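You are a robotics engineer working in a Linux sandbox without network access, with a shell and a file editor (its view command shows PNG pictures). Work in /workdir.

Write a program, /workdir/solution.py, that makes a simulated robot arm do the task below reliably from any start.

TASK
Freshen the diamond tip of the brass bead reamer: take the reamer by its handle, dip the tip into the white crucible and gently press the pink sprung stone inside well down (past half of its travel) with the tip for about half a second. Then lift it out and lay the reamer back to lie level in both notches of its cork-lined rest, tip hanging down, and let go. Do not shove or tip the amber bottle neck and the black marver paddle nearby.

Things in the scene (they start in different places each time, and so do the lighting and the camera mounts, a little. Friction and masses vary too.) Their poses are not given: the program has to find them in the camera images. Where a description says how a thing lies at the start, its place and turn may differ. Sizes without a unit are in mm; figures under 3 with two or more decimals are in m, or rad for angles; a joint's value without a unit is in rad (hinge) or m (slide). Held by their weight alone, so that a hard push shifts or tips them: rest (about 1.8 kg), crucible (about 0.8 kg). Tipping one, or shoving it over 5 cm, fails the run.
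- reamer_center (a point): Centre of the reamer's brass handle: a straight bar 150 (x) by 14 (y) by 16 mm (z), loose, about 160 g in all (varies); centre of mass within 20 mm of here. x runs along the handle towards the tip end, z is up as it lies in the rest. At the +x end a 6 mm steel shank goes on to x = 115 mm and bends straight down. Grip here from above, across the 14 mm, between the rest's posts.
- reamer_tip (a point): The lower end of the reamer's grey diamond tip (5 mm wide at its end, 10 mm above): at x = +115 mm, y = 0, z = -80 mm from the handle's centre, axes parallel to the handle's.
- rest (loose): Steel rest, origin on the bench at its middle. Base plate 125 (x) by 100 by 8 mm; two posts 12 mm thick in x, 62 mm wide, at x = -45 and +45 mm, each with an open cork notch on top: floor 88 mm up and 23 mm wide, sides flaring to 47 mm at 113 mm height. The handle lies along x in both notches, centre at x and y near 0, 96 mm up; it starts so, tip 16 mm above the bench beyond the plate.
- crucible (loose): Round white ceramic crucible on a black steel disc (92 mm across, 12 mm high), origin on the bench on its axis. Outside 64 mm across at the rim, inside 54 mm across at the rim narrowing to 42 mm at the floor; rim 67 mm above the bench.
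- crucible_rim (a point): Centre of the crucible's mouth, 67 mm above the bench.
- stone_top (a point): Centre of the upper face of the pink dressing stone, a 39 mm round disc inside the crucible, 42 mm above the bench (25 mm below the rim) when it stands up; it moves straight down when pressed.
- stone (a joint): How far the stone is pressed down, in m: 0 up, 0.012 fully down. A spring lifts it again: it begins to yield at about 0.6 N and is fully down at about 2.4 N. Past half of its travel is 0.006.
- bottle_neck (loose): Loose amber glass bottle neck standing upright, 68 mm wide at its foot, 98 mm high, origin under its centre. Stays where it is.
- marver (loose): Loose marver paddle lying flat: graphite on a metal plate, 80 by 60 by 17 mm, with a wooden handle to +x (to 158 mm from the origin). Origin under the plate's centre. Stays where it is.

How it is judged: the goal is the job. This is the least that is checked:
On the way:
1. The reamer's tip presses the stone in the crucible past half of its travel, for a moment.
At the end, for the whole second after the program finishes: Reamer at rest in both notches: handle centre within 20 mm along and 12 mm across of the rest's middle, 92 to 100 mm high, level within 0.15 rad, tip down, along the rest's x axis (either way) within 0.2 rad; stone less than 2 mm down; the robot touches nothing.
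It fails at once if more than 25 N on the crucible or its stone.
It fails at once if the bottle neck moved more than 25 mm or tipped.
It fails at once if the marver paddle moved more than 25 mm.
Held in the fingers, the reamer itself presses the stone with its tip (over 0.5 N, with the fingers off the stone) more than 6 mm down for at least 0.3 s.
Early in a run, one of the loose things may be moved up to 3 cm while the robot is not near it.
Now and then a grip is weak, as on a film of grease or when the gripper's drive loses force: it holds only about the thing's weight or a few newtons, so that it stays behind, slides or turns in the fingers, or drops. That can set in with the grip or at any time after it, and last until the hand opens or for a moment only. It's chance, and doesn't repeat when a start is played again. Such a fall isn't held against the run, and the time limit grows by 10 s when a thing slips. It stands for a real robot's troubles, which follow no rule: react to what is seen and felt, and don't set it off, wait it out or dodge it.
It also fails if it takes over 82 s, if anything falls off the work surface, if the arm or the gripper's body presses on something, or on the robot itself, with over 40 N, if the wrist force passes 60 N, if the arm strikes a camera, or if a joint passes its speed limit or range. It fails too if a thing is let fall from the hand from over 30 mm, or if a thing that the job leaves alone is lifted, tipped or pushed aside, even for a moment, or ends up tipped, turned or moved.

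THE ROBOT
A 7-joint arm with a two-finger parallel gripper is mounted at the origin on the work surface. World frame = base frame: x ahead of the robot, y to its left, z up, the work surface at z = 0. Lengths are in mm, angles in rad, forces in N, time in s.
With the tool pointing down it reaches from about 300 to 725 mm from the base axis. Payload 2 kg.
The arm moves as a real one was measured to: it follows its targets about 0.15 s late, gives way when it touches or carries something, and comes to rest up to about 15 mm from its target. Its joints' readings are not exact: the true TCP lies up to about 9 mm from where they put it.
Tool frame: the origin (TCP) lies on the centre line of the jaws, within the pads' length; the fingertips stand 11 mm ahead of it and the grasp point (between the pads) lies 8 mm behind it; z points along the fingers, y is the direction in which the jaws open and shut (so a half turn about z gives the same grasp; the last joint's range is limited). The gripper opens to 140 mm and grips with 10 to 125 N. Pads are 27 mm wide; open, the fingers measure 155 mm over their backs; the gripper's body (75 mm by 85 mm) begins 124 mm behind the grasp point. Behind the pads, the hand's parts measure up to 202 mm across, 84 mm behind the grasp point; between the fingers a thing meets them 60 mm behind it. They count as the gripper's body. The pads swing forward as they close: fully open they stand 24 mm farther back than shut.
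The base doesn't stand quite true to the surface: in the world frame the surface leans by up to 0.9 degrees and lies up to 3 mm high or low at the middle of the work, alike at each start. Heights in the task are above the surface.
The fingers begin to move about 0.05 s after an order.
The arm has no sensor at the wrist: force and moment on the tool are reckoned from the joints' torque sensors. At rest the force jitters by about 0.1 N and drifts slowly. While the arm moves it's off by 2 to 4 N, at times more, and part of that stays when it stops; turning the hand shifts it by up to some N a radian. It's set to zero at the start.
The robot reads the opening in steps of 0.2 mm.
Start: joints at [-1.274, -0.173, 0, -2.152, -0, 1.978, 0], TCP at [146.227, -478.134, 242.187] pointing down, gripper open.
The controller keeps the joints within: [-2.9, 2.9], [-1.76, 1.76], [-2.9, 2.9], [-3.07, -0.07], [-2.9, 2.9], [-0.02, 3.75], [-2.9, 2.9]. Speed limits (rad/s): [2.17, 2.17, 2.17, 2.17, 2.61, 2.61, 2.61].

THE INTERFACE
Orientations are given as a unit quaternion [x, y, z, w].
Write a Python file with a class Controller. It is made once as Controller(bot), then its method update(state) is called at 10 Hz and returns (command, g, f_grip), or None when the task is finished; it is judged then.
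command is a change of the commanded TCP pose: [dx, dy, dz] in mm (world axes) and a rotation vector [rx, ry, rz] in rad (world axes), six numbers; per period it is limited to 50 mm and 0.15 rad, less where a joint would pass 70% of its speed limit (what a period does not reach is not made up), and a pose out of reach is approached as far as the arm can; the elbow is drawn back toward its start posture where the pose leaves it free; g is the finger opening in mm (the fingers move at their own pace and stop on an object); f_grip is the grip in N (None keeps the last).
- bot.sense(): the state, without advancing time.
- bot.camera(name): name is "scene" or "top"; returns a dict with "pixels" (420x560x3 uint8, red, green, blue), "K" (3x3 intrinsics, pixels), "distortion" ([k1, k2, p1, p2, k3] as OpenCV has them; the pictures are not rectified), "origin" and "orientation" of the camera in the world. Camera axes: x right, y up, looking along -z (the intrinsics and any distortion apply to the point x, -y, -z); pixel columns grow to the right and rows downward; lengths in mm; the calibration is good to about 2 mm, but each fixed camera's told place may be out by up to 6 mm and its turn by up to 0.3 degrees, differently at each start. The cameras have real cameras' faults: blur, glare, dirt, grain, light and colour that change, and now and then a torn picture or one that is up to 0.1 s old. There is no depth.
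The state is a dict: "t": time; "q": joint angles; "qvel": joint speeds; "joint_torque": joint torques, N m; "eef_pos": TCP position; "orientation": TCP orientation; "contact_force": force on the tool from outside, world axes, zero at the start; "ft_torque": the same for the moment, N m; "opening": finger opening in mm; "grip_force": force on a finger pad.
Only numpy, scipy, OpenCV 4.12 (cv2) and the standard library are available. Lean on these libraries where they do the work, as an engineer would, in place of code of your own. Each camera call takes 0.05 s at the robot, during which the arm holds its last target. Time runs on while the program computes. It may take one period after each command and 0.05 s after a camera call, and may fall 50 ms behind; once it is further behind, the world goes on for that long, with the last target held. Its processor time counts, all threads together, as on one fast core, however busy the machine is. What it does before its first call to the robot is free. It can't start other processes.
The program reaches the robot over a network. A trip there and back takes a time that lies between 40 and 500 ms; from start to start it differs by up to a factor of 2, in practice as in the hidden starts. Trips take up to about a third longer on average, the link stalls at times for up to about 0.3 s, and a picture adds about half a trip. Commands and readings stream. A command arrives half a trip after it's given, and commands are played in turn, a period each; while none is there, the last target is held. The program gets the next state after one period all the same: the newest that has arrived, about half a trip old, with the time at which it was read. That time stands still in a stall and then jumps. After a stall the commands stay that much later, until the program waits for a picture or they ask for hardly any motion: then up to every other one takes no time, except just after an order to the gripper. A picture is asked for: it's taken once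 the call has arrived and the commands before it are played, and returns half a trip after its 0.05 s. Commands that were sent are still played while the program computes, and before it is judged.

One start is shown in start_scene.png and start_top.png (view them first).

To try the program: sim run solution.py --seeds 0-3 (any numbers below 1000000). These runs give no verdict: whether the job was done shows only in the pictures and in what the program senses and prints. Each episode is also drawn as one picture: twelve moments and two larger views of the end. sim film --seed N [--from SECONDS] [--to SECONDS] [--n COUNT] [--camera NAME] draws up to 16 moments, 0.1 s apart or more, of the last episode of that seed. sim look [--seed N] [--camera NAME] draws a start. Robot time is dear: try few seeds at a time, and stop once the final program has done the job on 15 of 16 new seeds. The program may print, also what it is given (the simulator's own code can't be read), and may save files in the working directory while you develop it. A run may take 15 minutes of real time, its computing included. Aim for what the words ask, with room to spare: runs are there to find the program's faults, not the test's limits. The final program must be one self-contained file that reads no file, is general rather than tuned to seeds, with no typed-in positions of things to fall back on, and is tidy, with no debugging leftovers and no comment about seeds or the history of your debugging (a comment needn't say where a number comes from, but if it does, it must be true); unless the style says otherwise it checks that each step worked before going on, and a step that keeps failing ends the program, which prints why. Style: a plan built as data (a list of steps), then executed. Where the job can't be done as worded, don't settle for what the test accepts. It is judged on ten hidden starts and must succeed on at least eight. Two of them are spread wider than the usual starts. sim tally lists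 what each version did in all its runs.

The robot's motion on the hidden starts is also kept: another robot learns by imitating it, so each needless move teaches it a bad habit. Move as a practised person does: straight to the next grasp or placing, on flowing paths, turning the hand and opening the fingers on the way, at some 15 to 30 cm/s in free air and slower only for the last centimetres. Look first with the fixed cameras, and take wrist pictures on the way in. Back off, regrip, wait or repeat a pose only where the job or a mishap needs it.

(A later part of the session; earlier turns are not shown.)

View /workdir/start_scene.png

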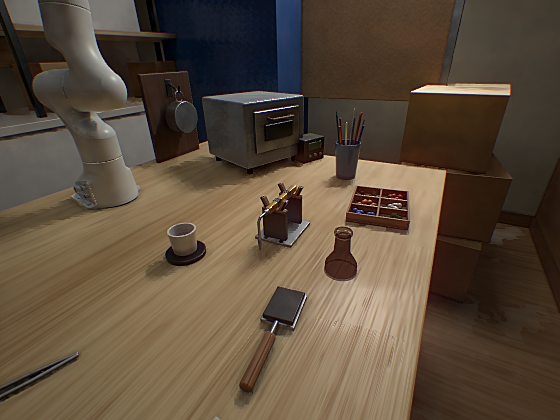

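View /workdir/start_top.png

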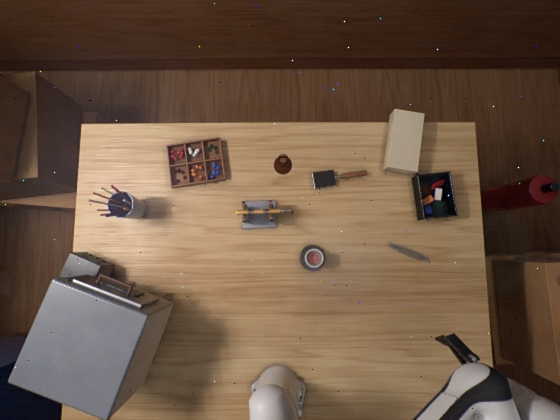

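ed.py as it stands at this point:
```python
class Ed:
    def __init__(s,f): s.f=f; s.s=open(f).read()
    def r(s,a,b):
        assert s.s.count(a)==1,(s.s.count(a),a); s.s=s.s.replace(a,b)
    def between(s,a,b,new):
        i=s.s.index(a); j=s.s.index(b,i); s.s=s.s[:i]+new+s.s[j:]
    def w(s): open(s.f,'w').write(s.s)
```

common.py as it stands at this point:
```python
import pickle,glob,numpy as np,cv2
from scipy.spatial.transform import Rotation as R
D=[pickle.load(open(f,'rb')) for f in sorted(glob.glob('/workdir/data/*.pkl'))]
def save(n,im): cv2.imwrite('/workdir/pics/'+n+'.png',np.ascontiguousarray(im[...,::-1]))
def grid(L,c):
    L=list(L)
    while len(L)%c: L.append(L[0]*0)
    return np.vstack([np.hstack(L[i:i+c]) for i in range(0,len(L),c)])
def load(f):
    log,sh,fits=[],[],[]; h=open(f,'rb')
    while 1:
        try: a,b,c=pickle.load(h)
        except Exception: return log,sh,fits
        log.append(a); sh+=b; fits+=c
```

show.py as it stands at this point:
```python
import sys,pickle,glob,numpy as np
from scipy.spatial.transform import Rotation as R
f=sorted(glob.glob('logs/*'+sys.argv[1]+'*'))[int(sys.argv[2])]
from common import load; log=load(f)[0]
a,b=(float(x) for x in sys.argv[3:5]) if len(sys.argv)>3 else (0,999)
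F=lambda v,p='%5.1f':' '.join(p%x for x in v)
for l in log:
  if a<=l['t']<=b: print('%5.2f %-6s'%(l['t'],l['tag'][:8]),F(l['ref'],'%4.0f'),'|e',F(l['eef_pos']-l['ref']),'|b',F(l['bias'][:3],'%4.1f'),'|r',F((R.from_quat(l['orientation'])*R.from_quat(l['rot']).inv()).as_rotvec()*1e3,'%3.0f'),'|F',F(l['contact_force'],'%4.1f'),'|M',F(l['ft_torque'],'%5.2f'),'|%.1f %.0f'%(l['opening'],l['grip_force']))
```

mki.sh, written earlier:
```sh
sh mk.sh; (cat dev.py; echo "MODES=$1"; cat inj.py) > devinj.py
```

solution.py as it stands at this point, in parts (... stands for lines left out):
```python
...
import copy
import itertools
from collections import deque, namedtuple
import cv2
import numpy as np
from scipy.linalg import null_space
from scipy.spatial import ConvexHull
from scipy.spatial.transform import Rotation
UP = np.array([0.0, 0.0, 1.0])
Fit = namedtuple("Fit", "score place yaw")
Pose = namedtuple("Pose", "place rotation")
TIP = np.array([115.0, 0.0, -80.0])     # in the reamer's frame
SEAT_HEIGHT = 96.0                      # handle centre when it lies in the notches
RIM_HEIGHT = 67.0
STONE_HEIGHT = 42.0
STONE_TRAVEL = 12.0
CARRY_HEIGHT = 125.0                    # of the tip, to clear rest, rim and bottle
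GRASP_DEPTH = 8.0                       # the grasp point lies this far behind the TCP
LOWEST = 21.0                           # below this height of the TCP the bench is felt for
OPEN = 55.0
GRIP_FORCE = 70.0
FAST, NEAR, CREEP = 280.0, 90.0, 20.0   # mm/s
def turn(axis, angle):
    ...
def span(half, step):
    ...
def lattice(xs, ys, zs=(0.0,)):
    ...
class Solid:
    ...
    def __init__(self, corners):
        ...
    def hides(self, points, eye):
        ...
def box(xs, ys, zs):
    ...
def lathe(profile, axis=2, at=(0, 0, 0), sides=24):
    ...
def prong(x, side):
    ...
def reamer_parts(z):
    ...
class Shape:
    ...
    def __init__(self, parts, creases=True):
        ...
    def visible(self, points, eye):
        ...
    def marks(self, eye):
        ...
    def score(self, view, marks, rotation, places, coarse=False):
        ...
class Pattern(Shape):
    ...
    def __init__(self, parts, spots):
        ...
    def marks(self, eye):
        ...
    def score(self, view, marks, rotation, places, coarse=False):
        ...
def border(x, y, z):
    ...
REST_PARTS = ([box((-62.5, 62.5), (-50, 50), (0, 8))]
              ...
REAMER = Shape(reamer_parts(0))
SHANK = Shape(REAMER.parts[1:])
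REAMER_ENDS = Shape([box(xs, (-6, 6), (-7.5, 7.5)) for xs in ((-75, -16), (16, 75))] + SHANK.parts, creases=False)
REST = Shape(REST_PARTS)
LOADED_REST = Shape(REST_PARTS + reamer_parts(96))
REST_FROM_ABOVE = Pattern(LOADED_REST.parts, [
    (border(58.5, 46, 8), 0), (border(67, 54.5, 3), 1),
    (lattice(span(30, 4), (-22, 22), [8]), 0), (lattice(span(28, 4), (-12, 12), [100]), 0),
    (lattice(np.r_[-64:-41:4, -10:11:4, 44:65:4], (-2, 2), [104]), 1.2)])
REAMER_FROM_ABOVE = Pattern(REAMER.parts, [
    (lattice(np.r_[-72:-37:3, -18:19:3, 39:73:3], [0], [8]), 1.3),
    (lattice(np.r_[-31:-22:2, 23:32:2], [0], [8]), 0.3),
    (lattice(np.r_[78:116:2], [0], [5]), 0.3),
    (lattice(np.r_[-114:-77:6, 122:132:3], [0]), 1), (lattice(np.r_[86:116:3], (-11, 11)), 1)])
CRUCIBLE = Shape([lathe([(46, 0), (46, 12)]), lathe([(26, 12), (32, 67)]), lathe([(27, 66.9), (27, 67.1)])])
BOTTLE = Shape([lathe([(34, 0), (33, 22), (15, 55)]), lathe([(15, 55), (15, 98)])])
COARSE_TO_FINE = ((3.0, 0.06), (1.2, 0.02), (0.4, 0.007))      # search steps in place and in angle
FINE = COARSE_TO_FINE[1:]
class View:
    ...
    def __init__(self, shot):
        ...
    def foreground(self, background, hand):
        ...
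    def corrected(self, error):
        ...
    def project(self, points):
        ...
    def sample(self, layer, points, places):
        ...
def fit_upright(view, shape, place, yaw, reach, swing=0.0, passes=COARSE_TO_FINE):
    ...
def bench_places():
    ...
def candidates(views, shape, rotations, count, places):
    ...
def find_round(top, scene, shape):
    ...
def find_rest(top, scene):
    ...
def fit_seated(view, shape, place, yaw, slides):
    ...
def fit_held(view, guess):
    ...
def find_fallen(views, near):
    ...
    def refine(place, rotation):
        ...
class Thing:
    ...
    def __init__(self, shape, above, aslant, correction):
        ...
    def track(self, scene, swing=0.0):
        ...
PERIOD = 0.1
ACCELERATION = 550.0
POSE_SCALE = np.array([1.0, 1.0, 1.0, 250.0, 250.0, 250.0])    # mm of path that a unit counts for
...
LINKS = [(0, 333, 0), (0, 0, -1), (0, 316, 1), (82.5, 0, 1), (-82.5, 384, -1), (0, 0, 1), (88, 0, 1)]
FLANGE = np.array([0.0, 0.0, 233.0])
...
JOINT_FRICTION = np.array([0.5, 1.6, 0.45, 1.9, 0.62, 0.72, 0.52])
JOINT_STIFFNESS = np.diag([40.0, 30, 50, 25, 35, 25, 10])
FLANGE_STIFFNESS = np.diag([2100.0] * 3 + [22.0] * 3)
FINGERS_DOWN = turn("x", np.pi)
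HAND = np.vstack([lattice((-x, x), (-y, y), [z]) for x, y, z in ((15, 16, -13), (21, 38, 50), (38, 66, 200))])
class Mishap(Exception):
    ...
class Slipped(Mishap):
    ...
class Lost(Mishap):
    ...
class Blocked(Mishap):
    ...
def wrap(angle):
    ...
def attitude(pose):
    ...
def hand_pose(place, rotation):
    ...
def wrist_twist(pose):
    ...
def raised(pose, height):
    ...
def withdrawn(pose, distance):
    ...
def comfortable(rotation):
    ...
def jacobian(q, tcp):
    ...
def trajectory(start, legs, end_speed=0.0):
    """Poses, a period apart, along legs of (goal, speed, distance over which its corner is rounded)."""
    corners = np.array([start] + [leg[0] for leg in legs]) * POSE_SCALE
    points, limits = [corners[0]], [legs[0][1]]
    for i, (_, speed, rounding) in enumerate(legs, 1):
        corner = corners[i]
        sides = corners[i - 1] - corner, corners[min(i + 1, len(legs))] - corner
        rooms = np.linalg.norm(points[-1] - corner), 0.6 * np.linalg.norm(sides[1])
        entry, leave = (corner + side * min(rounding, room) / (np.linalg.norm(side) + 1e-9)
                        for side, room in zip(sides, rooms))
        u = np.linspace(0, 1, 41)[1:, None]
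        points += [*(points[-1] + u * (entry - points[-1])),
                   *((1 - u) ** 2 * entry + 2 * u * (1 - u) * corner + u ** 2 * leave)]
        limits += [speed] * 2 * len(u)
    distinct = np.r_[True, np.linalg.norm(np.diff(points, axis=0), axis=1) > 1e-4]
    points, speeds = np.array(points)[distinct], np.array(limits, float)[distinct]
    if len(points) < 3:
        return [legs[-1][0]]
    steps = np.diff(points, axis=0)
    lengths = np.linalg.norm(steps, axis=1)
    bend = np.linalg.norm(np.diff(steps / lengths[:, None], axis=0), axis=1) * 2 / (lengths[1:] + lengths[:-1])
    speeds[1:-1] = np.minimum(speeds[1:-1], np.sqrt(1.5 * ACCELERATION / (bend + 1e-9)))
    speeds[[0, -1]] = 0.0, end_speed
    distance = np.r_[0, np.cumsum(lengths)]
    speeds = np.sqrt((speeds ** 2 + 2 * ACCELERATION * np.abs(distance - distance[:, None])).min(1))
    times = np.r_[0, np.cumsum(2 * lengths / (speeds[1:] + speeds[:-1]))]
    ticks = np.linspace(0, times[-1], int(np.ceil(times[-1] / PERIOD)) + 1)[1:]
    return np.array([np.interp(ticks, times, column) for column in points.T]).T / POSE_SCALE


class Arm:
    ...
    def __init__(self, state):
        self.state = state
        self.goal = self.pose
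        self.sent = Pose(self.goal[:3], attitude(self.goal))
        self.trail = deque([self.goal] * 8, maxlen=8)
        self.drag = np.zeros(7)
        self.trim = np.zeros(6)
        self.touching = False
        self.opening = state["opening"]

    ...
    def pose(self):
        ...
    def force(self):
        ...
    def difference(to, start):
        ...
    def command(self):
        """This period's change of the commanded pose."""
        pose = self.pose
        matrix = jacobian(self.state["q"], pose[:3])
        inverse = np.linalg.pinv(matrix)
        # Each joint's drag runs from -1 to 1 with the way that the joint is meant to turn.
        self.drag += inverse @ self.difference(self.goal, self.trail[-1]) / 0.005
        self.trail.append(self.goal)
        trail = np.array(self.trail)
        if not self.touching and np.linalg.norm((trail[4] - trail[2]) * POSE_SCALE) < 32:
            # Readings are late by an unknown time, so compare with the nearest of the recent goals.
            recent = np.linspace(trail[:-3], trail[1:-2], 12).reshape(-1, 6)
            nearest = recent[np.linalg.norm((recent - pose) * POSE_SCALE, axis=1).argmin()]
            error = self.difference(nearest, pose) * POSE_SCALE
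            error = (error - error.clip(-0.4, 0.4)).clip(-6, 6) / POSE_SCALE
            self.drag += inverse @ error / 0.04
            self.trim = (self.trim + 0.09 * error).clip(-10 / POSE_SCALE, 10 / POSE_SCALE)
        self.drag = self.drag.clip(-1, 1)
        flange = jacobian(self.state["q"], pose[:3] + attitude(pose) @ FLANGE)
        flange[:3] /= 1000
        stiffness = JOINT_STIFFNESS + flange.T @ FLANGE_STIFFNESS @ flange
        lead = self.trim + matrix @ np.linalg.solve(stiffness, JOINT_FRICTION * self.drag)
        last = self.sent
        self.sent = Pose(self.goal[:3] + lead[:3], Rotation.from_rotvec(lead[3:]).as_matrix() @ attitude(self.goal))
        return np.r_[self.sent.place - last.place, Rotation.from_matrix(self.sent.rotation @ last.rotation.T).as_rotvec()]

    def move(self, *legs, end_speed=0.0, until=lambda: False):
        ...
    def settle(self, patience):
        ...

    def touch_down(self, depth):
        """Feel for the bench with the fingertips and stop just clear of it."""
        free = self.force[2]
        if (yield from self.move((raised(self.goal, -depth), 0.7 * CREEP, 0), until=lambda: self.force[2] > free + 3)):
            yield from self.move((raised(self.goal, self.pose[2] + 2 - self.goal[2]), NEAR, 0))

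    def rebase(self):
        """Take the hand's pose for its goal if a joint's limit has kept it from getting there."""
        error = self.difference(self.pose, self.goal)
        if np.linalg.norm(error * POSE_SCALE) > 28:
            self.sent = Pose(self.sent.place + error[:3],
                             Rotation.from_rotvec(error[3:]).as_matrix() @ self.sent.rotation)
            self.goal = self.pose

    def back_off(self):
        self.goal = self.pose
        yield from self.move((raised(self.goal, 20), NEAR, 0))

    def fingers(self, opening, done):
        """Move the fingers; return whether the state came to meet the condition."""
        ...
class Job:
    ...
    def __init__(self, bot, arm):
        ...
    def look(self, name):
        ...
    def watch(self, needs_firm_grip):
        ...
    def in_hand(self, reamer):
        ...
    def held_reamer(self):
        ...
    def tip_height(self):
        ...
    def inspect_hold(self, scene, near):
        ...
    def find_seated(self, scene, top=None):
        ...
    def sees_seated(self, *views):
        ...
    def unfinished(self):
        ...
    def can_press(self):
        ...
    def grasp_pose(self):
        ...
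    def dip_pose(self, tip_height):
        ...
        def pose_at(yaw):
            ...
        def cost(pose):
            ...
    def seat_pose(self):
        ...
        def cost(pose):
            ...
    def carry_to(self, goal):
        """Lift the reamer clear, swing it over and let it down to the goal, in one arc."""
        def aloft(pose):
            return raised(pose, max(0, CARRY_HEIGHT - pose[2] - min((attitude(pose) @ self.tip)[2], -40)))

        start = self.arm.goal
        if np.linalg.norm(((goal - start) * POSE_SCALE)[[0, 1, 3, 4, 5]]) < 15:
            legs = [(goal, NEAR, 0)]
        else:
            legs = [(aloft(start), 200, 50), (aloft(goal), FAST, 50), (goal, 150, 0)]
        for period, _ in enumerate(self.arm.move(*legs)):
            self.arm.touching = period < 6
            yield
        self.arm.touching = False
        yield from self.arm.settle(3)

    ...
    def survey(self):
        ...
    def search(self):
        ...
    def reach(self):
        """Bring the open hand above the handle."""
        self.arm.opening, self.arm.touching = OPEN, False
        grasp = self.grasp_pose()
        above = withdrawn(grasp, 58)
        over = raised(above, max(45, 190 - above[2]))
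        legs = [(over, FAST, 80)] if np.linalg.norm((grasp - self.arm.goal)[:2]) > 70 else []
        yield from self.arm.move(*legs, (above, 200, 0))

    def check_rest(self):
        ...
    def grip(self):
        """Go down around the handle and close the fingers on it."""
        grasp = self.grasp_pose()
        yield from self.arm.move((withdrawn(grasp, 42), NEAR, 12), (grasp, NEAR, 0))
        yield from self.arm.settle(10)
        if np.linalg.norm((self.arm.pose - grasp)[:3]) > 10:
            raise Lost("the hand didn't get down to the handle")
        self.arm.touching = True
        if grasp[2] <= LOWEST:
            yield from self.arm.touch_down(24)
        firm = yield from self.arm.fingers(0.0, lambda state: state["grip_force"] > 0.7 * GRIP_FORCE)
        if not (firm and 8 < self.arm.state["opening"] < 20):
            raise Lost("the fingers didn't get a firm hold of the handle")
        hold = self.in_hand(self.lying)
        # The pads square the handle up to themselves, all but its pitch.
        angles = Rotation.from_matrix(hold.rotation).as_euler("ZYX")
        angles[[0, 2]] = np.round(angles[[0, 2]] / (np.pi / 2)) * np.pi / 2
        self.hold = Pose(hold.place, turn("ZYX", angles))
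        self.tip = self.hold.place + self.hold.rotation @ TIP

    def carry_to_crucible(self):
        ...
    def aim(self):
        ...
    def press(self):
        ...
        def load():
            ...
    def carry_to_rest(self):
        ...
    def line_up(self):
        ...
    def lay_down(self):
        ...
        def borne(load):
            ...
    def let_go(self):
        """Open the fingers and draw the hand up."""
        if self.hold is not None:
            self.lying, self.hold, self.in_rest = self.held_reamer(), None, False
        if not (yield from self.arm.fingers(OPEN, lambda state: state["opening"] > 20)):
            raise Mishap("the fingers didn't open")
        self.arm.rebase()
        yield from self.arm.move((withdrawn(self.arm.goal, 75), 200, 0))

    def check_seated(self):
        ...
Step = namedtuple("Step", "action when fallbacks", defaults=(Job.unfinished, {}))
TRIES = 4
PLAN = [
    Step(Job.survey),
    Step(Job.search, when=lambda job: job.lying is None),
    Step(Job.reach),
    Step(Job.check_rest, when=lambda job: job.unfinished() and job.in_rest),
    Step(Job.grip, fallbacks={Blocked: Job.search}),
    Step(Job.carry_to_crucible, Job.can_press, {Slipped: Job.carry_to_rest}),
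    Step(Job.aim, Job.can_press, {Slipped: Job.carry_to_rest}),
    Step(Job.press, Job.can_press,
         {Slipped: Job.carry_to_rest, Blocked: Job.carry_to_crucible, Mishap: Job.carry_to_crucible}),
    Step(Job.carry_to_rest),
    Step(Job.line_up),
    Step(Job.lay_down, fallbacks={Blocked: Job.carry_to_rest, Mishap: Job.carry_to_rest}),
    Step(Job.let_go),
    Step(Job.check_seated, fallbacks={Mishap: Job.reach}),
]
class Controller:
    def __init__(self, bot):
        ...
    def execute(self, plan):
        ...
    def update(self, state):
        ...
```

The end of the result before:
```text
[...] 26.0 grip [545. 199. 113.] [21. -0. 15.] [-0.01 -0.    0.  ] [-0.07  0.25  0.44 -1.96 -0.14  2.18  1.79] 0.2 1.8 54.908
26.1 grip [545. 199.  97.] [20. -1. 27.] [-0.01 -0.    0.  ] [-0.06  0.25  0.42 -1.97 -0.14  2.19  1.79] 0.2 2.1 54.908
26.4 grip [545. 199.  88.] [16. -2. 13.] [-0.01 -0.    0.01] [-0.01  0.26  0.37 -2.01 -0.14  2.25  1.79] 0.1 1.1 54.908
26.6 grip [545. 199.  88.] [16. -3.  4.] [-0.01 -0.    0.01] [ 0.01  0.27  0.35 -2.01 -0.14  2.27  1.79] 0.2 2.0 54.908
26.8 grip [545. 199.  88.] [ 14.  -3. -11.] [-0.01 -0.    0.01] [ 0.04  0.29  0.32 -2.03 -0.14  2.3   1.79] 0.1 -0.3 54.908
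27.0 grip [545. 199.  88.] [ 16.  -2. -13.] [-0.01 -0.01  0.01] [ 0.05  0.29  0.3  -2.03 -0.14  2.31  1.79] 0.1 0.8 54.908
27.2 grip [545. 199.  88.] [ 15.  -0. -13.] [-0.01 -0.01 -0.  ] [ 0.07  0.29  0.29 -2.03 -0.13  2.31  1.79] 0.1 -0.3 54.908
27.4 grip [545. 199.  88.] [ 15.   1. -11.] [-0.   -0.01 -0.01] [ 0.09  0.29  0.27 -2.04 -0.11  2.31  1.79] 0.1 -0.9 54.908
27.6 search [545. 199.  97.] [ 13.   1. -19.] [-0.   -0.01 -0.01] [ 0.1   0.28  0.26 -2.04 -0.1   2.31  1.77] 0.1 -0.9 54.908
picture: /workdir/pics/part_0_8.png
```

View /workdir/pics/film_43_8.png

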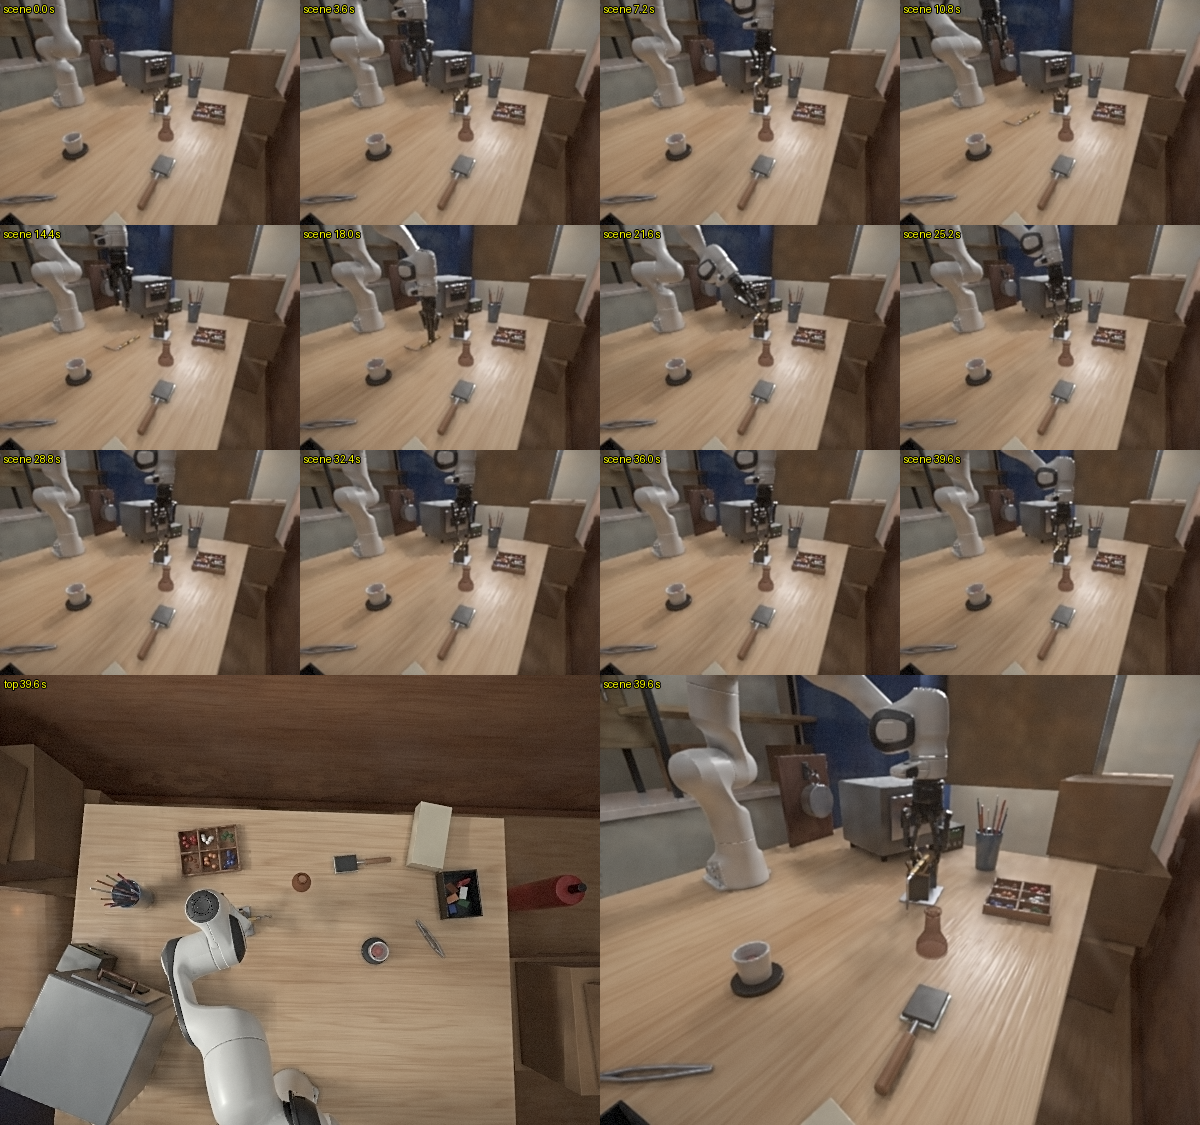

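```bash
cd /workdir; python3 - <<'E'
from ed import Ed
e=Ed('ctl.py')
e.between("    def rebase","    def back_off",'''    def make_up(self):
        """Come to rest and correct for commands that were cut short, if there were any."""
        if not self.cut_short:
            return
        self.touching = True
        yield from range(6)
        error = self.difference(self.pose, self.goal)
        self.sent = Pose(self.sent.place + error[:3], Rotation.from_rotvec(error[3:]).as_matrix() @ self.sent.rotation)
        goal, self.goal = self.goal, self.pose
        self.trail.extend([self.goal] * self.trail.maxlen)
        self.touching = self.cut_short = False
        yield from self.move((goal, NEAR, 0))

''')
e.r("        self.touching = False\n        self.opening","        self.touching = False   # suspends the corrections, which would push against the contact\n        self.cut_short = False\n        self.opening")
e.r("        pose = self.pose\n        matrix","        pose = self.pose\n        self.cut_short |= np.abs(self.state[\"qvel\"]).max() > 1.35\n        matrix")
e.r("        self.arm.rebase()\n        yield from self.arm.move((withdrawn(self.arm.goal, 75), 200, 0))","        clear = withdrawn(self.arm.goal, 45)\n        yield from self.arm.move((clear, 200, 10), (raised(clear, 30), 200, 0))")
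e.r("(above, 200, 0))\n","(above, 200, 0))\n        yield from self.arm.make_up()\n")
e.r("        yield from self.arm.settle(3)","        yield from self.arm.make_up()\n        yield from self.arm.settle(3)")
e.r('''            raise Lost("the hand didn't get down''','''            self.arm.cut_short = True
            raise Lost("the hand didn't get down''')
e.r("    speeds[[0, -1]] =","    speeds[np.abs(points[:, 5] / POSE_SCALE[5]) > 0.6] = speeds[np.abs(points[:, 5] / POSE_SCALE[5]) > 0.6].clip(0, 45)\n    speeds[[0, -1]] =")
e.between("    speeds[np.abs(points[:, 5]","    speeds[[0, -1]]",'''    rolled = np.abs(points[:, 5]) > 0.6 * POSE_SCALE[5]      # there the elbow has to swing a long way
    speeds[rolled] = speeds[rolled].clip(0, 45)
''')
e.r("self.pose[2] + 2 - self.goal[2]), NEAR, 0))","self.pose[2] + 2 - self.goal[2]), NEAR, 0))")
e.w()
E
sh mki.sh "['carry']"; sim run devinj.py --seeds 8 | grep -v -e printed;sh mki.sh "['press']"; sim run devinj.py --seeds 9 | grep -v -e printed; sh mki.sh "['aim']"; sim run devinj.py --seeds 10 | grep -v -e printed;  sh mki.sh "['back']"; sim run devinj.py --seeds 30-31 | grep -v -e printed
```

```text
seed 8: ran (95.54 s, 3.51 s of it while the program computed)
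  peaks (forces smoothed over 0.04 s; joint_speed as a share of its limit): {'wrist_N': 8.72, 'joint_speed': 0.66}
    logs/run1799219651232744628.pkl
     seated 0.44 slide 3 yaw -1.35; seated 0.34 slide 2 yaw -1.35; INJECT carry
     track cruc True [15.  3.  0.] 0.000 t 4.6833
     hold [-1.84 -1.5  10.36] t 6.1833
     weak 6.4:36 weak 6.5:5 weak 6.6:56.7 s, carry_to_crucible: the grip has gone weak
     weak 6.7:4 weak 6.8:36.9 s, carry_to_rest: the reamer slipped out of the fingers
     seated 0.35 slide -1 yaw -1.35; hold [-0.33 -0.95  9.34] t 9.5833
     weak 11.0:0 weak 11.0:0 weak 11.0:011.3 s, carry_to_crucible: the grip has gone weak
     weak 11.3:0 weak 11.4:0 weak 11.5:0 weak 11.6:0 weak 11.7:0 weak 11.8:011.9 s, carry_to_rest: the reamer slipped out of the fingers
     seated 0.02 slide 3 yaw -1.35; fallen 0.26 [527.2  43.4   7. ] [1.91 0.   1.57]
     hold [-0.78 -3.07 -5.96] t 21.8417
     held 0.10 [-4.84 -1.31 -3.64] pitch -0.080
     laid [-5.28 -2.55 98.59] t 27.9833
     seated 0.16 slide -11 yaw 1.79; seated 0.14 slide -11 yaw 1.79;30.7 s, check_seated: the reamer doesn't show in its rest
     seated 0.14 slide -11 yaw 1.79; seated 0.35 slide 9 yaw -1.35; hold [0.65 0.7  6.93] t 39.325
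     weak 39.5:12 weak 39.6:4 weak 39.7:439.8 s, carry_to_crucible: the grip has gone weak
     weak 39.8:4 weak 39.8:440.0 s, carry_to_rest: the reamer slipped out of the fingers
     seated 0.18 slide 3 yaw -1.35; seated 0.34 slide 10 yaw -1.35; hold [-0.03 -0.11  8.36] t 46.3417
     held 0.16 [-3.33  2.91 -5.05] pitch -0.021
    51.9 s, press: the stone isn't felt, so the reamer must be giving way
     pressed tip [ 0.25  1.07 18.58] t 51.8917
     held 0.09 [ 1.43 -0.3  -1.15] pitch -0.012
     laid [-0.51 -0.38 95.61] t 56.375
     seated 0.17 slide 5 yaw -1.35; seated 0.18 slide 6 yaw -1.35;58.1 s, check_seated: the reamer doesn't show in its rest
     seated 0.18 slide 6 yaw -1.35; seated 0.34 slide -1 yaw -1.35; hold [ 0.17 -0.22  8.61] t 64.275
     held 0.16 [-1.33  2.72 -5.98] pitch -0.015
    70.0 s, press: the stone isn't felt, so the reamer must be giving way
     pressed tip [ 0.36  1.04 18.31] t 70.0167
     held 0.10 [ 0.16 -0.01 -0.16] pitch -0.003
     laid [-0.26 -0.23 95.66] t 74.3083
     seated 0.17 slide 4 yaw -1.35; seated 0.18 slide 4 yaw -1.35;75.9 s, check_seated: the reamer doesn't show in its rest
     seated 0.18 slide 4 yaw -1.35; seated 0.33 slide 1 yaw -1.35; hold [ 0.28 -0.21  8.66] t 82.05
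     held 0.16 [-0.67  2.51 -5.88] pitch -0.015
    87.6 s, press: the stone isn't felt, so the reamer must be giving way
     pressed tip [ 0.27  1.04 18.29] t 87.6167
     held 0.09 [-0.85  0.84 -0.12] pitch 0.000
     laid [-0.51 -0.94 95.73] t 92.4167
     seated 0.17 slide 2 yaw -1.35; seated 0.17 slide 2 yaw -1.35;94.2 s, check_seated: the reamer doesn't show in its rest
    Giving up: check_seated failed 4 times.
seed 8 drawn, picture: /workdir/pics/film_44_8.png
1 run
seed 9: ran (43.73 s, 3.43 s of it while the program computed)
  peaks (forces smoothed over 0.04 s; joint_speed as a share of its limit): {'wrist_N': 5.85, 'joint_speed': 0.49}
    logs/run1799219720208517163.pkl
     seated 0.36 slide 2 yaw -1.33; seated 0.33 slide -4 yaw -1.33; INJECT press
     track cruc True [18.8  7.8  0. ] 0.000 t 4.3417
     hold [-2.07 -1.52 10.06] t 5.8333
     held 0.31 [ 1.42 -0.02 -0.8 ] pitch -0.011
     weak 10.0:0 weak 10.1:0 weak 10.2:010.3 s, press: the grip has gone weak
     pressed tip [ 0.19 -1.77 40.82] t 10.2833
     weak 10.3:0 weak 10.4:0 weak 10.5:0 weak 10.6:010.7 s, carry_to_rest: the reamer slipped out of the fingers
     seated 0.06 slide -2 yaw 1.81; fallen 0.25 [ 401.2 -164.2   35.4] [-1.34 -0.59 -0.16]
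     hold [ 2.   -1.29  7.61] t 18.975
     held 0.24 [14.45 -2.68 -2.75] pitch 0.065
    24.3 s, press: the stone isn't felt, so the reamer must be giving way
     pressed tip [10.05  0.26 18.98] t 24.2917
     held 0.08 [-13.32   4.55   7.91] pitch 0.024
     laid [-0.98  0.07 96.28] t 28.6167
     seated 0.32 slide -4 yaw -1.33;29.8 s, check_seated: the reamer has to be taken up again
     track cruc True [-5.6  0.4  0. ] 0.000 t 30.5
     hold [ 0.62 -1.43  8.46] t 32.0167
     weak 32.2:21 weak 32.3:16 weak 32.4:16 held 0.33 [ 7.98 -0.47 -3.91] pitch 0.047
     pressed tip [ 0.71  1.78 31.54] t 36.9667
     held 0.21 [ 1.1   1.44 -2.12] pitch 0.037
     laid [-0.66  0.34 99.61] t 41.1583
     seated 0.34 slide 1 yaw -1.33;Done: the stone was pressed and the reamer lies in its rest.
seed 9 drawn, picture: /workdir/pics/film_45_9.png
1 run
seed 10: ran (53.05 s, 16.06 s of it while the program computed)
  peaks (forces smoothed over 0.04 s; joint_speed as a share of its limit): {'wrist_N': 6.89, 'joint_speed': 0.42}
    logs/run1799219756613266572.pkl
     seated 0.47 slide -1 yaw -1.84; seated 0.34 slide 0 yaw -1.84; INJECT aim
     track cruc True [  6.4 -20.2   0. ] 0.000 t 4.6333
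     hold [-2.18 -2.93 11.52] t 6.5417
     held 0.42 [-0.23  0.71 -1.78] pitch 0.000
     weak 9.9:0 weak 10.0:0 weak 10.1:010.2 s, press: the grip has gone weak
     pressed tip [ 0.98 -0.74 77.36] t 10.2083
     weak 10.2:0 weak 10.3:0 weak 10.4:010.5 s, carry_to_rest: the reamer slipped out of the fingers
     seated 0.05 slide -30 yaw 1.30; fallen 0.32 [ 595.4 -140.8    7. ] [-1.43  0.    1.57]
     hold [ 1.67 -3.36 -9.12] t 20.8417
     held 0.22 [6.73 7.77 5.46] pitch 0.050
     laid [  0.64  -2.89 109.33] t 30.65
     seated 0.06 slide 7 yaw 1.30; seated 0.07 slide -2 yaw 1.30;33.3 s, check_seated: the reamer doesn't show in its rest
     seated 0.06 slide -2 yaw 1.30; seated 0.29 slide 3 yaw 1.30; fallen 0.16 [284.8 182.2   7. ] [1.9  0.   1.57]
    37.9 s, search: the reamer doesn't show in the pictures
     seated 0.29 slide 3 yaw 1.30; fallen 0.16 [289.6 181.    7. ] [1.95 0.   1.57]
    41.5 s, search: the reamer doesn't show in the pictures
     seated 0.29 slide 3 yaw 1.30; fallen 0.16 [286.4 180.6   7. ] [1.91 0.   1.57]
    45.1 s, search: the reamer doesn't show in the pictures
     seated 0.29 slide 3 yaw 1.30; fallen 0.15 [291.4 182.6   7. ] [1.98 0.   1.57]
    48.6 s, search: the reamer doesn't show in the pictures
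    Giving up: search failed 4 times.
seed 10 drawn, picture: /workdir/pics/film_46_10.png
1 run
seed 30: stopped at 31.54 s: the arm or the gripper's body pressed on something with over 40 N (31.54 s, 3.51 s of it while the program computed)
  peaks (forces smoothed over 0.04 s; joint_speed as a share of its limit): {'wrist_N': 10.81, 'joint_speed': 0.57}
    logs/run1799219802041569305.pkl
     seated 0.37 slide 2 yaw -1.49; seated 0.22 slide 0 yaw -1.49; INJECT back
     track cruc True [16.6 12.   0. ] 0.000 t 4.175
     hold [ 0.51 -1.37  8.42] t 5.775
     held 0.26 [-1.34  2.71 -4.08] pitch -0.041
     pressed tip [ 1.04  0.17 32.65] t 10.5167
     weak 11.4:0 weak 11.5:0 weak 11.6:0 weak 11.7:0 weak 11.8:0 weak 11.9:012.0 s, carry_to_rest: the reamer slipped out of the fingers
     seated -0.04 slide 7 yaw -1.49; seated 0.04 slide -29 yaw 1.65; fallen 0.33 [580.2 -89.    7. ] [-1.05  0.    1.57]
     hold [ 1.82 -0.53 -9.33] t 22.8583
     held 0.24 [0.54 5.6  1.22] pitch 0.009
seed 31: ran (34.67 s, 3.36 s of it while the program computed)
  peaks (forces smoothed over 0.04 s; joint_speed as a share of its limit): {'wrist_N': 8.96, 'joint_speed': 0.7}
    logs/run1799219802047444019.pkl
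     seated 0.40 slide 0 yaw -1.61; seated 0.28 slide -2 yaw -1.61; INJECT back
     track cruc True [-16.2   7.2   0. ] 0.000 t 4.5667
     hold [ 0.96 -0.95 10.14] t 6.0667
     held 0.35 [-0.31  0.5  -0.62] pitch 0.010
     pressed tip [-0.27  1.78 30.65] t 10.9333
     weak 12.2:0 weak 12.3:0 weak 12.4:0 weak 12.5:0 weak 12.6:0 weak 12.7:012.8 s, carry_to_rest: the reamer slipped out of the fingers
     seated 0.07 slide -2 yaw -1.61; seated 0.03 slide -1 yaw 1.53; fallen 0.30 [672.4 -39.2   7. ] [-1.23 -0.   -1.57]
     hold [ 3.58 -2.2  -9.08] t 23.8833
     held 0.25 [ 5.01 -8.73 -1.35] pitch 0.000
     laid [ -1.4    0.57 104.23] t 30.9333
     seated 0.23 slide 7 yaw -1.61;Done: the stone was pressed and the reamer lies in its rest.
seed 30 drawn, picture: /workdir/pics/film_48_30.png
seed 31 drawn, picture: /workdir/pics/film_48_31.png
2 run
```

```bash
cd /workdir; python3 - <<'E'
from common import *
save('s',np.vstack([cv2.imread('pics/film_%s.png'%n)[675:,:,::-1] for n in('44_8','46_10','48_30','48_31')]))
np.set_printoptions(precision=2,suppress=True,linewidth=200)
log=load(glob.glob('logs/run*569305*')[0])[0]
for l in log[-70::4]: print('%.1f'%l['t'],l['tag'],l['ref'].round(),(l['eef_pos']-l['ref']).round(),l['q'],l['contact_force'])
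E
python3 show.py 744628 0 5.9 7.2;python3 show.py 744628 0 49.5 52
```

View /workdir/pics/s.png

```text
24.1 to_rest [563. -70. 168.] [ 22. -17. -41.] [-0.12  0.2  -0.04 -2.    0.02  2.21  0.88] [-2.36 -0.48 -2.7 ]
24.5 to_rest [543. -49. 171.] [ 30. -24.  -5.] [-0.11  0.15  0.   -1.95 -0.03  2.07  0.77] [-0.58 -1.02 -0.62]
24.9 to_rest [523. -27. 174.] [ 36. -23.  -9.] [-0.07  0.14  0.05 -1.98 -0.15  2.04  0.55] [ 0.97 -1.47 -1.78]
25.2 to_rest [503.  -5. 177.] [ 32. -25.  -9.] [-0.01  0.03  0.09 -2.12 -0.3   2.09  0.33] [-0.24 -2.56 -1.55]
25.6 to_rest [483.  16. 180.] [ 33. -26. -11.] [ 0.05 -0.12  0.12 -2.34 -0.46  2.24  0.14] [-0.84 -1.49 -1.54]
26.1 to_rest [475.  24. 181.] [ 20. -16. -10.] [ 0.08 -0.32  0.12 -2.61 -0.63  2.48 -0.08] [-1.32 -3.39 -1.5 ]
26.5 to_rest [472.  28. 182.] [ 6. -6. -7.] [ 0.08 -0.49  0.09 -2.82 -0.75  2.7  -0.26] [-0.07 -3.84 -2.27]
26.9 to_rest [469.  31. 182.] [ 5. -4. -4.] [ 0.08 -0.54  0.07 -2.87 -0.77  2.75 -0.33] [ 0.35 -3.62 -1.4 ]
27.3 to_rest [466.  35. 183.] [ 4. -5. -3.] [ 0.08 -0.57  0.05 -2.91 -0.8   2.8  -0.38] [-0.11 -3.5  -1.6 ]
27.6 to_rest [463.  38. 183.] [ 4. -5. -2.] [ 0.08 -0.6   0.02 -2.94 -0.84  2.85 -0.42] [-0.   -3.46 -0.32]
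28.1 to_rest [459.  42. 184.] [ 4. -4. -2.] [ 0.08 -0.63 -0.01 -2.98 -0.89  2.91 -0.47] [-0.46 -4.56 -0.67]
28.4 to_rest [456.  45. 183.] [ 4. -4. -1.] [ 0.08 -0.65 -0.06 -3.01 -0.94  2.96 -0.51] [ 0.15 -3.57  0.39]
28.9 to_rest [453.  49. 181.] [ 4. -5.  3.] [ 0.08 -0.66 -0.12 -3.03 -1.02  3.02 -0.55] [ 0.61 -5.4  -0.99]
29.3 to_rest [450.  51. 170.] [ 3. -5. 13.] [ 0.07 -0.66 -0.19 -3.05 -1.15  3.08 -0.55] [-0.37 -4.67 -1.48]
29.7 to_rest [450.  51. 154.] [ 2.  0. 27.] [-0.1  -0.62 -0.1  -3.06 -1.25  3.26 -0.54] [-1.38 -5.09 -0.18]
30.1 lay_down [450.  51. 151.] [1. 2. 9.] [-0.51 -0.55  0.31 -3.06 -1.19  3.5  -0.52] [-1.12 -4.53 -1.12]
30.9 lay_down [450.  51. 134.] [-1.  9. 15.] [-0.71 -0.54  0.51 -3.06 -1.17  3.62 -0.52] [-0.3  -3.58 -1.92]
31.3 lay_down [450.  51. 118.] [14.  6. 32.] [-0.91 -0.53  0.7  -3.01 -1.16  3.7  -0.52] [ 1.22 -3.   -0.93]
 5.98 grip    545  202   88 |e   0.4  -1.0  -2.2 |b  0.7  0.2  1.1 |r  -5  -1   1 |F  0.0  0.8  1.0 |M  0.10 -0.09  0.03 |49.0 0
 6.08 grip    545  202   88 |e   0.9  -1.3  -2.8 |b  0.7  0.2  1.1 |r  -8  -2   2 |F -0.3  0.7  0.5 |M  0.09 -0.06  0.04 |24.4 0
 6.18 to_cruci  545  202   91 |e   1.9  -1.6  -5.0 |b  0.7  0.2  1.1 |r -10  -6   2 |F  0.2 -0.1 -0.4 |M -0.09 -0.14  0.06 |11.2 70
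 6.28 to_cruci  545  202   98 |e   2.1  -2.1 -13.0 |b  0.7  0.2  1.1 |r -13  -7   3 |F -0.8  0.7  2.0 |M  0.34  0.21  0.04 |11.2 70
 6.38 to_cruci  545  202  111 |e   2.3  -2.3 -25.9 |b  0.7  0.2  1.1 |r -16  -8   3 |F  0.1  1.0 -0.3 |M  0.04 -0.10  0.05 |12.7 36
 6.48 to_cruci  545  202  129 |e   2.3  -2.6 -44.0 |b  0.7  0.2  1.1 |r -18  -8   2 |F  0.3  0.5 -0.7 |M  0.07 -0.01  0.00 |13.8 5
 6.58 to_cruci  545  202  149 |e   3.1  -1.6 -60.7 |b  0.7  0.2  1.1 |r -13  -9  -5 |F -0.3 -0.3 -2.6 |M -0.05  0.02 -0.01 |13.8 5
 6.69 to_rest  545  202  147 |e   3.3  -0.5 -48.5 |b  0.7  0.2  1.1 |r  -6  -4  -6 |F -0.3  0.9 -3.5 |M -0.11  0.10  0.02 |13.8 4
 6.79 to_rest  545  202  141 |e   4.0  -0.3 -26.4 |b  0.7  0.2  1.1 |r   1  -1  -4 |F  0.5  0.2 -3.2 |M -0.15  0.08 -0.03 |13.6 3
 6.88 search  545  202  143 |e   5.1   0.0  -9.7 |b  0.7  0.2  1.1 |r   2  -3  -3 |F  2.1  1.4 -1.7 |M -0.11  0.00 -0.11 |0.0 0
 6.98 search  545  202  151 |e   5.8  -0.3  -0.1 |b  0.1  0.2  1.0 |r  -1 -10  -4 |F  1.2  1.8  0.9 |M -0.16  0.04 -0.04 |0.0 0
 7.08 search  545  202  158 |e   5.2   0.2  -5.3 |b -0.3  0.1  0.7 |r  -3 -13  -2 |F  1.1  2.8 -0.2 |M -0.06 -0.00  0.01 |5.9 0
 7.18 search  545  202  160 |e   2.3   0.0 -13.8 |b -0.5  0.1  0.7 |r  -7  -3  -0 |F  0.8  2.1  0.0 |M  0.15 -0.07  0.02 |30.7 0
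49.51 press   436 -170  146 |e   1.1   1.1  14.2 |b  3.4  0.5 -0.1 |r  -5   6  -2 |F -1.2  2.2 -1.2 |M  0.02 -0.04  0.17 |12.9 69
49.60 press   436 -170  140 |e   1.1   0.6  20.3 |b  3.4  0.6 -0.1 |r  -5   6  -1 |F -1.2  2.6 -1.1 |M  0.04 -0.05  0.19 |12.9 69
49.70 press   436 -170  134 |e   0.4  -0.6  24.8 |b  3.5  0.7 -0.1 |r  -6   5  -0 |F  0.2  2.7  0.3 |M  0.06 -0.10  0.10 |12.9 69
49.80 press   436 -170  128 |e  -1.5  -2.0  24.9 |b  3.6  0.8 -0.1 |r  -7   5   1 |F -0.6  2.5 -0.2 |M  0.01 -0.02  0.12 |12.9 69
49.90 press   436 -170  123 |e  -2.6  -1.9  21.7 |b  3.8  1.0 -0.1 |r  -6   5   1 |F -1.1  2.0 -0.5 |M  0.05 -0.02  0.14 |12.9 69
50.01 press   436 -170  121 |e  -2.2  -0.6  16.0 |b  3.9  1.0 -0.1 |r  -3   5   1 |F -0.0  1.5 -0.5 |M  0.10 -0.06  0.05 |12.9 69
50.01 press   436 -170  119 |e  -2.2  -0.6  18.0 |b  4.1  1.0 -0.1 |r  -3   5   1 |F -0.0  1.5 -0.5 |M  0.10 -0.06  0.05 |12.9 69
50.20 press   436 -170  117 |e  -0.8   0.9   9.0 |b  4.1  1.0 -0.1 |r   3   3   1 |F -0.8  1.5 -0.9 |M  0.05 -0.06  0.12 |12.9 69
50.30 press   436 -170  115 |e  -0.6   0.7   7.5 |b  4.1  0.9 -0.1 |r   3   3   1 |F -1.0  2.2 -1.5 |M  0.02 -0.02  0.15 |12.9 69
50.40 press   436 -170  113 |e  -0.1   0.5   8.4 |b  4.1  0.9 -0.1 |r   3   2   0 |F -1.1  2.3 -1.0 |M  0.01 -0.05  0.17 |12.9 69
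50.49 press   436 -170  111 |e   0.3   0.7   9.7 |b  4.1  0.9 -0.1 |r   3   1   0 |F -1.2  2.0 -0.5 |M  0.04 -0.05  0.17 |12.9 69
50.60 press   436 -170  109 |e   0.2   0.9  10.1 |b  4.1  0.9 -0.1 |r   3  -0   0 |F -0.6  1.8 -0.1 |M  0.08 -0.06  0.11 |12.9 69
50.68 press   436 -170  107 |e   0.1   0.9  10.4 |b  4.1  0.9 -0.1 |r   3  -0   0 |F -0.3  2.2 -0.6 |M  0.05 -0.04  0.09 |12.9 69
50.80 press   436 -170  105 |e  -0.0   0.9   9.8 |b  4.1  0.9 -0.1 |r   3  -0  -0 |F -0.5  2.3 -0.7 |M  0.05 -0.04  0.12 |12.9 69
50.89 press   436 -170  103 |e   0.0   0.8   9.8 |b  4.1  0.9 -0.1 |r   3  -1  -0 |F -0.4  1.4 -0.7 |M  0.05 -0.05  0.07 |12.9 69
51.00 press   436 -170  101 |e   0.1   0.8   9.7 |b  4.1  0.9 -0.1 |r   3  -1  -0 |F -0.8  1.8 -1.1 |M  0.02 -0.03  0.13 |12.9 69
51.10 press   436 -170   99 |e   0.2   0.8   9.7 |b  4.1  0.9 -0.1 |r   3  -1   0 |F -0.6  1.5 -1.1 |M  0.01 -0.03  0.10 |12.9 69
51.20 press   436 -170   97 |e   0.2   0.8   9.7 |b  4.1  0.9 -0.1 |r   3  -1   0 |F -0.6  1.5 -1.2 |M  0.01 -0.02  0.10 |12.9 69
51.30 press   436 -170   95 |e   0.1   0.8   9.7 |b  4.1  0.9 -0.1 |r   3  -1   0 |F -0.4  1.9 -0.8 |M  0.04 -0.04  0.10 |12.9 69
51.41 press   436 -170   93 |e   0.1   0.8   9.5 |b  4.1  0.9 -0.1 |r   3  -1   0 |F -0.6  1.9 -0.6 |M  0.04 -0.04  0.11 |12.9 69
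51.50 press   436 -170   91 |e   0.1   0.8   9.7 |b  4.1  0.9 -0.1 |r   3  -1   0 |F -0.7  1.8 -1.0 |M  0.02 -0.03  0.13 |12.9 69
51.61 press   436 -170   89 |e   0.2   0.8   9.5 |b  4.1  0.9 -0.1 |r   3  -1   0 |F -0.3  2.1 -1.3 |M -0.00 -0.02  0.10 |12.9 69
51.71 press   436 -170   87 |e   0.2   0.9   9.5 |b  4.1  0.9 -0.1 |r   3  -1   0 |F -0.2  2.4 -1.4 |M -0.02 -0.02  0.11 |12.9 69
51.78 press   436 -170   85 |e   0.2   0.9  10.0 |b  4.1  0.9 -0.1 |r   3  -1   0 |F -0.4  2.4 -0.9 |M  0.02 -0.03  0.11 |12.9 69
51.89 to_rest  436 -170   88 |e   0.2   0.9   5.1 |b  4.1  0.9 -0.1 |r   3  -1   0 |F -0.1  2.4 -0.6 |M  0.05 -0.05  0.10 |12.9 69
51.98 to_rest  436 -170   96 |e   0.2   0.9  -4.8 |b  4.1  0.9 -0.1 |r   3  -1   0 |F -0.1  2.7 -0.8 |M  0.03 -0.05  0.10 |12.9 69
```

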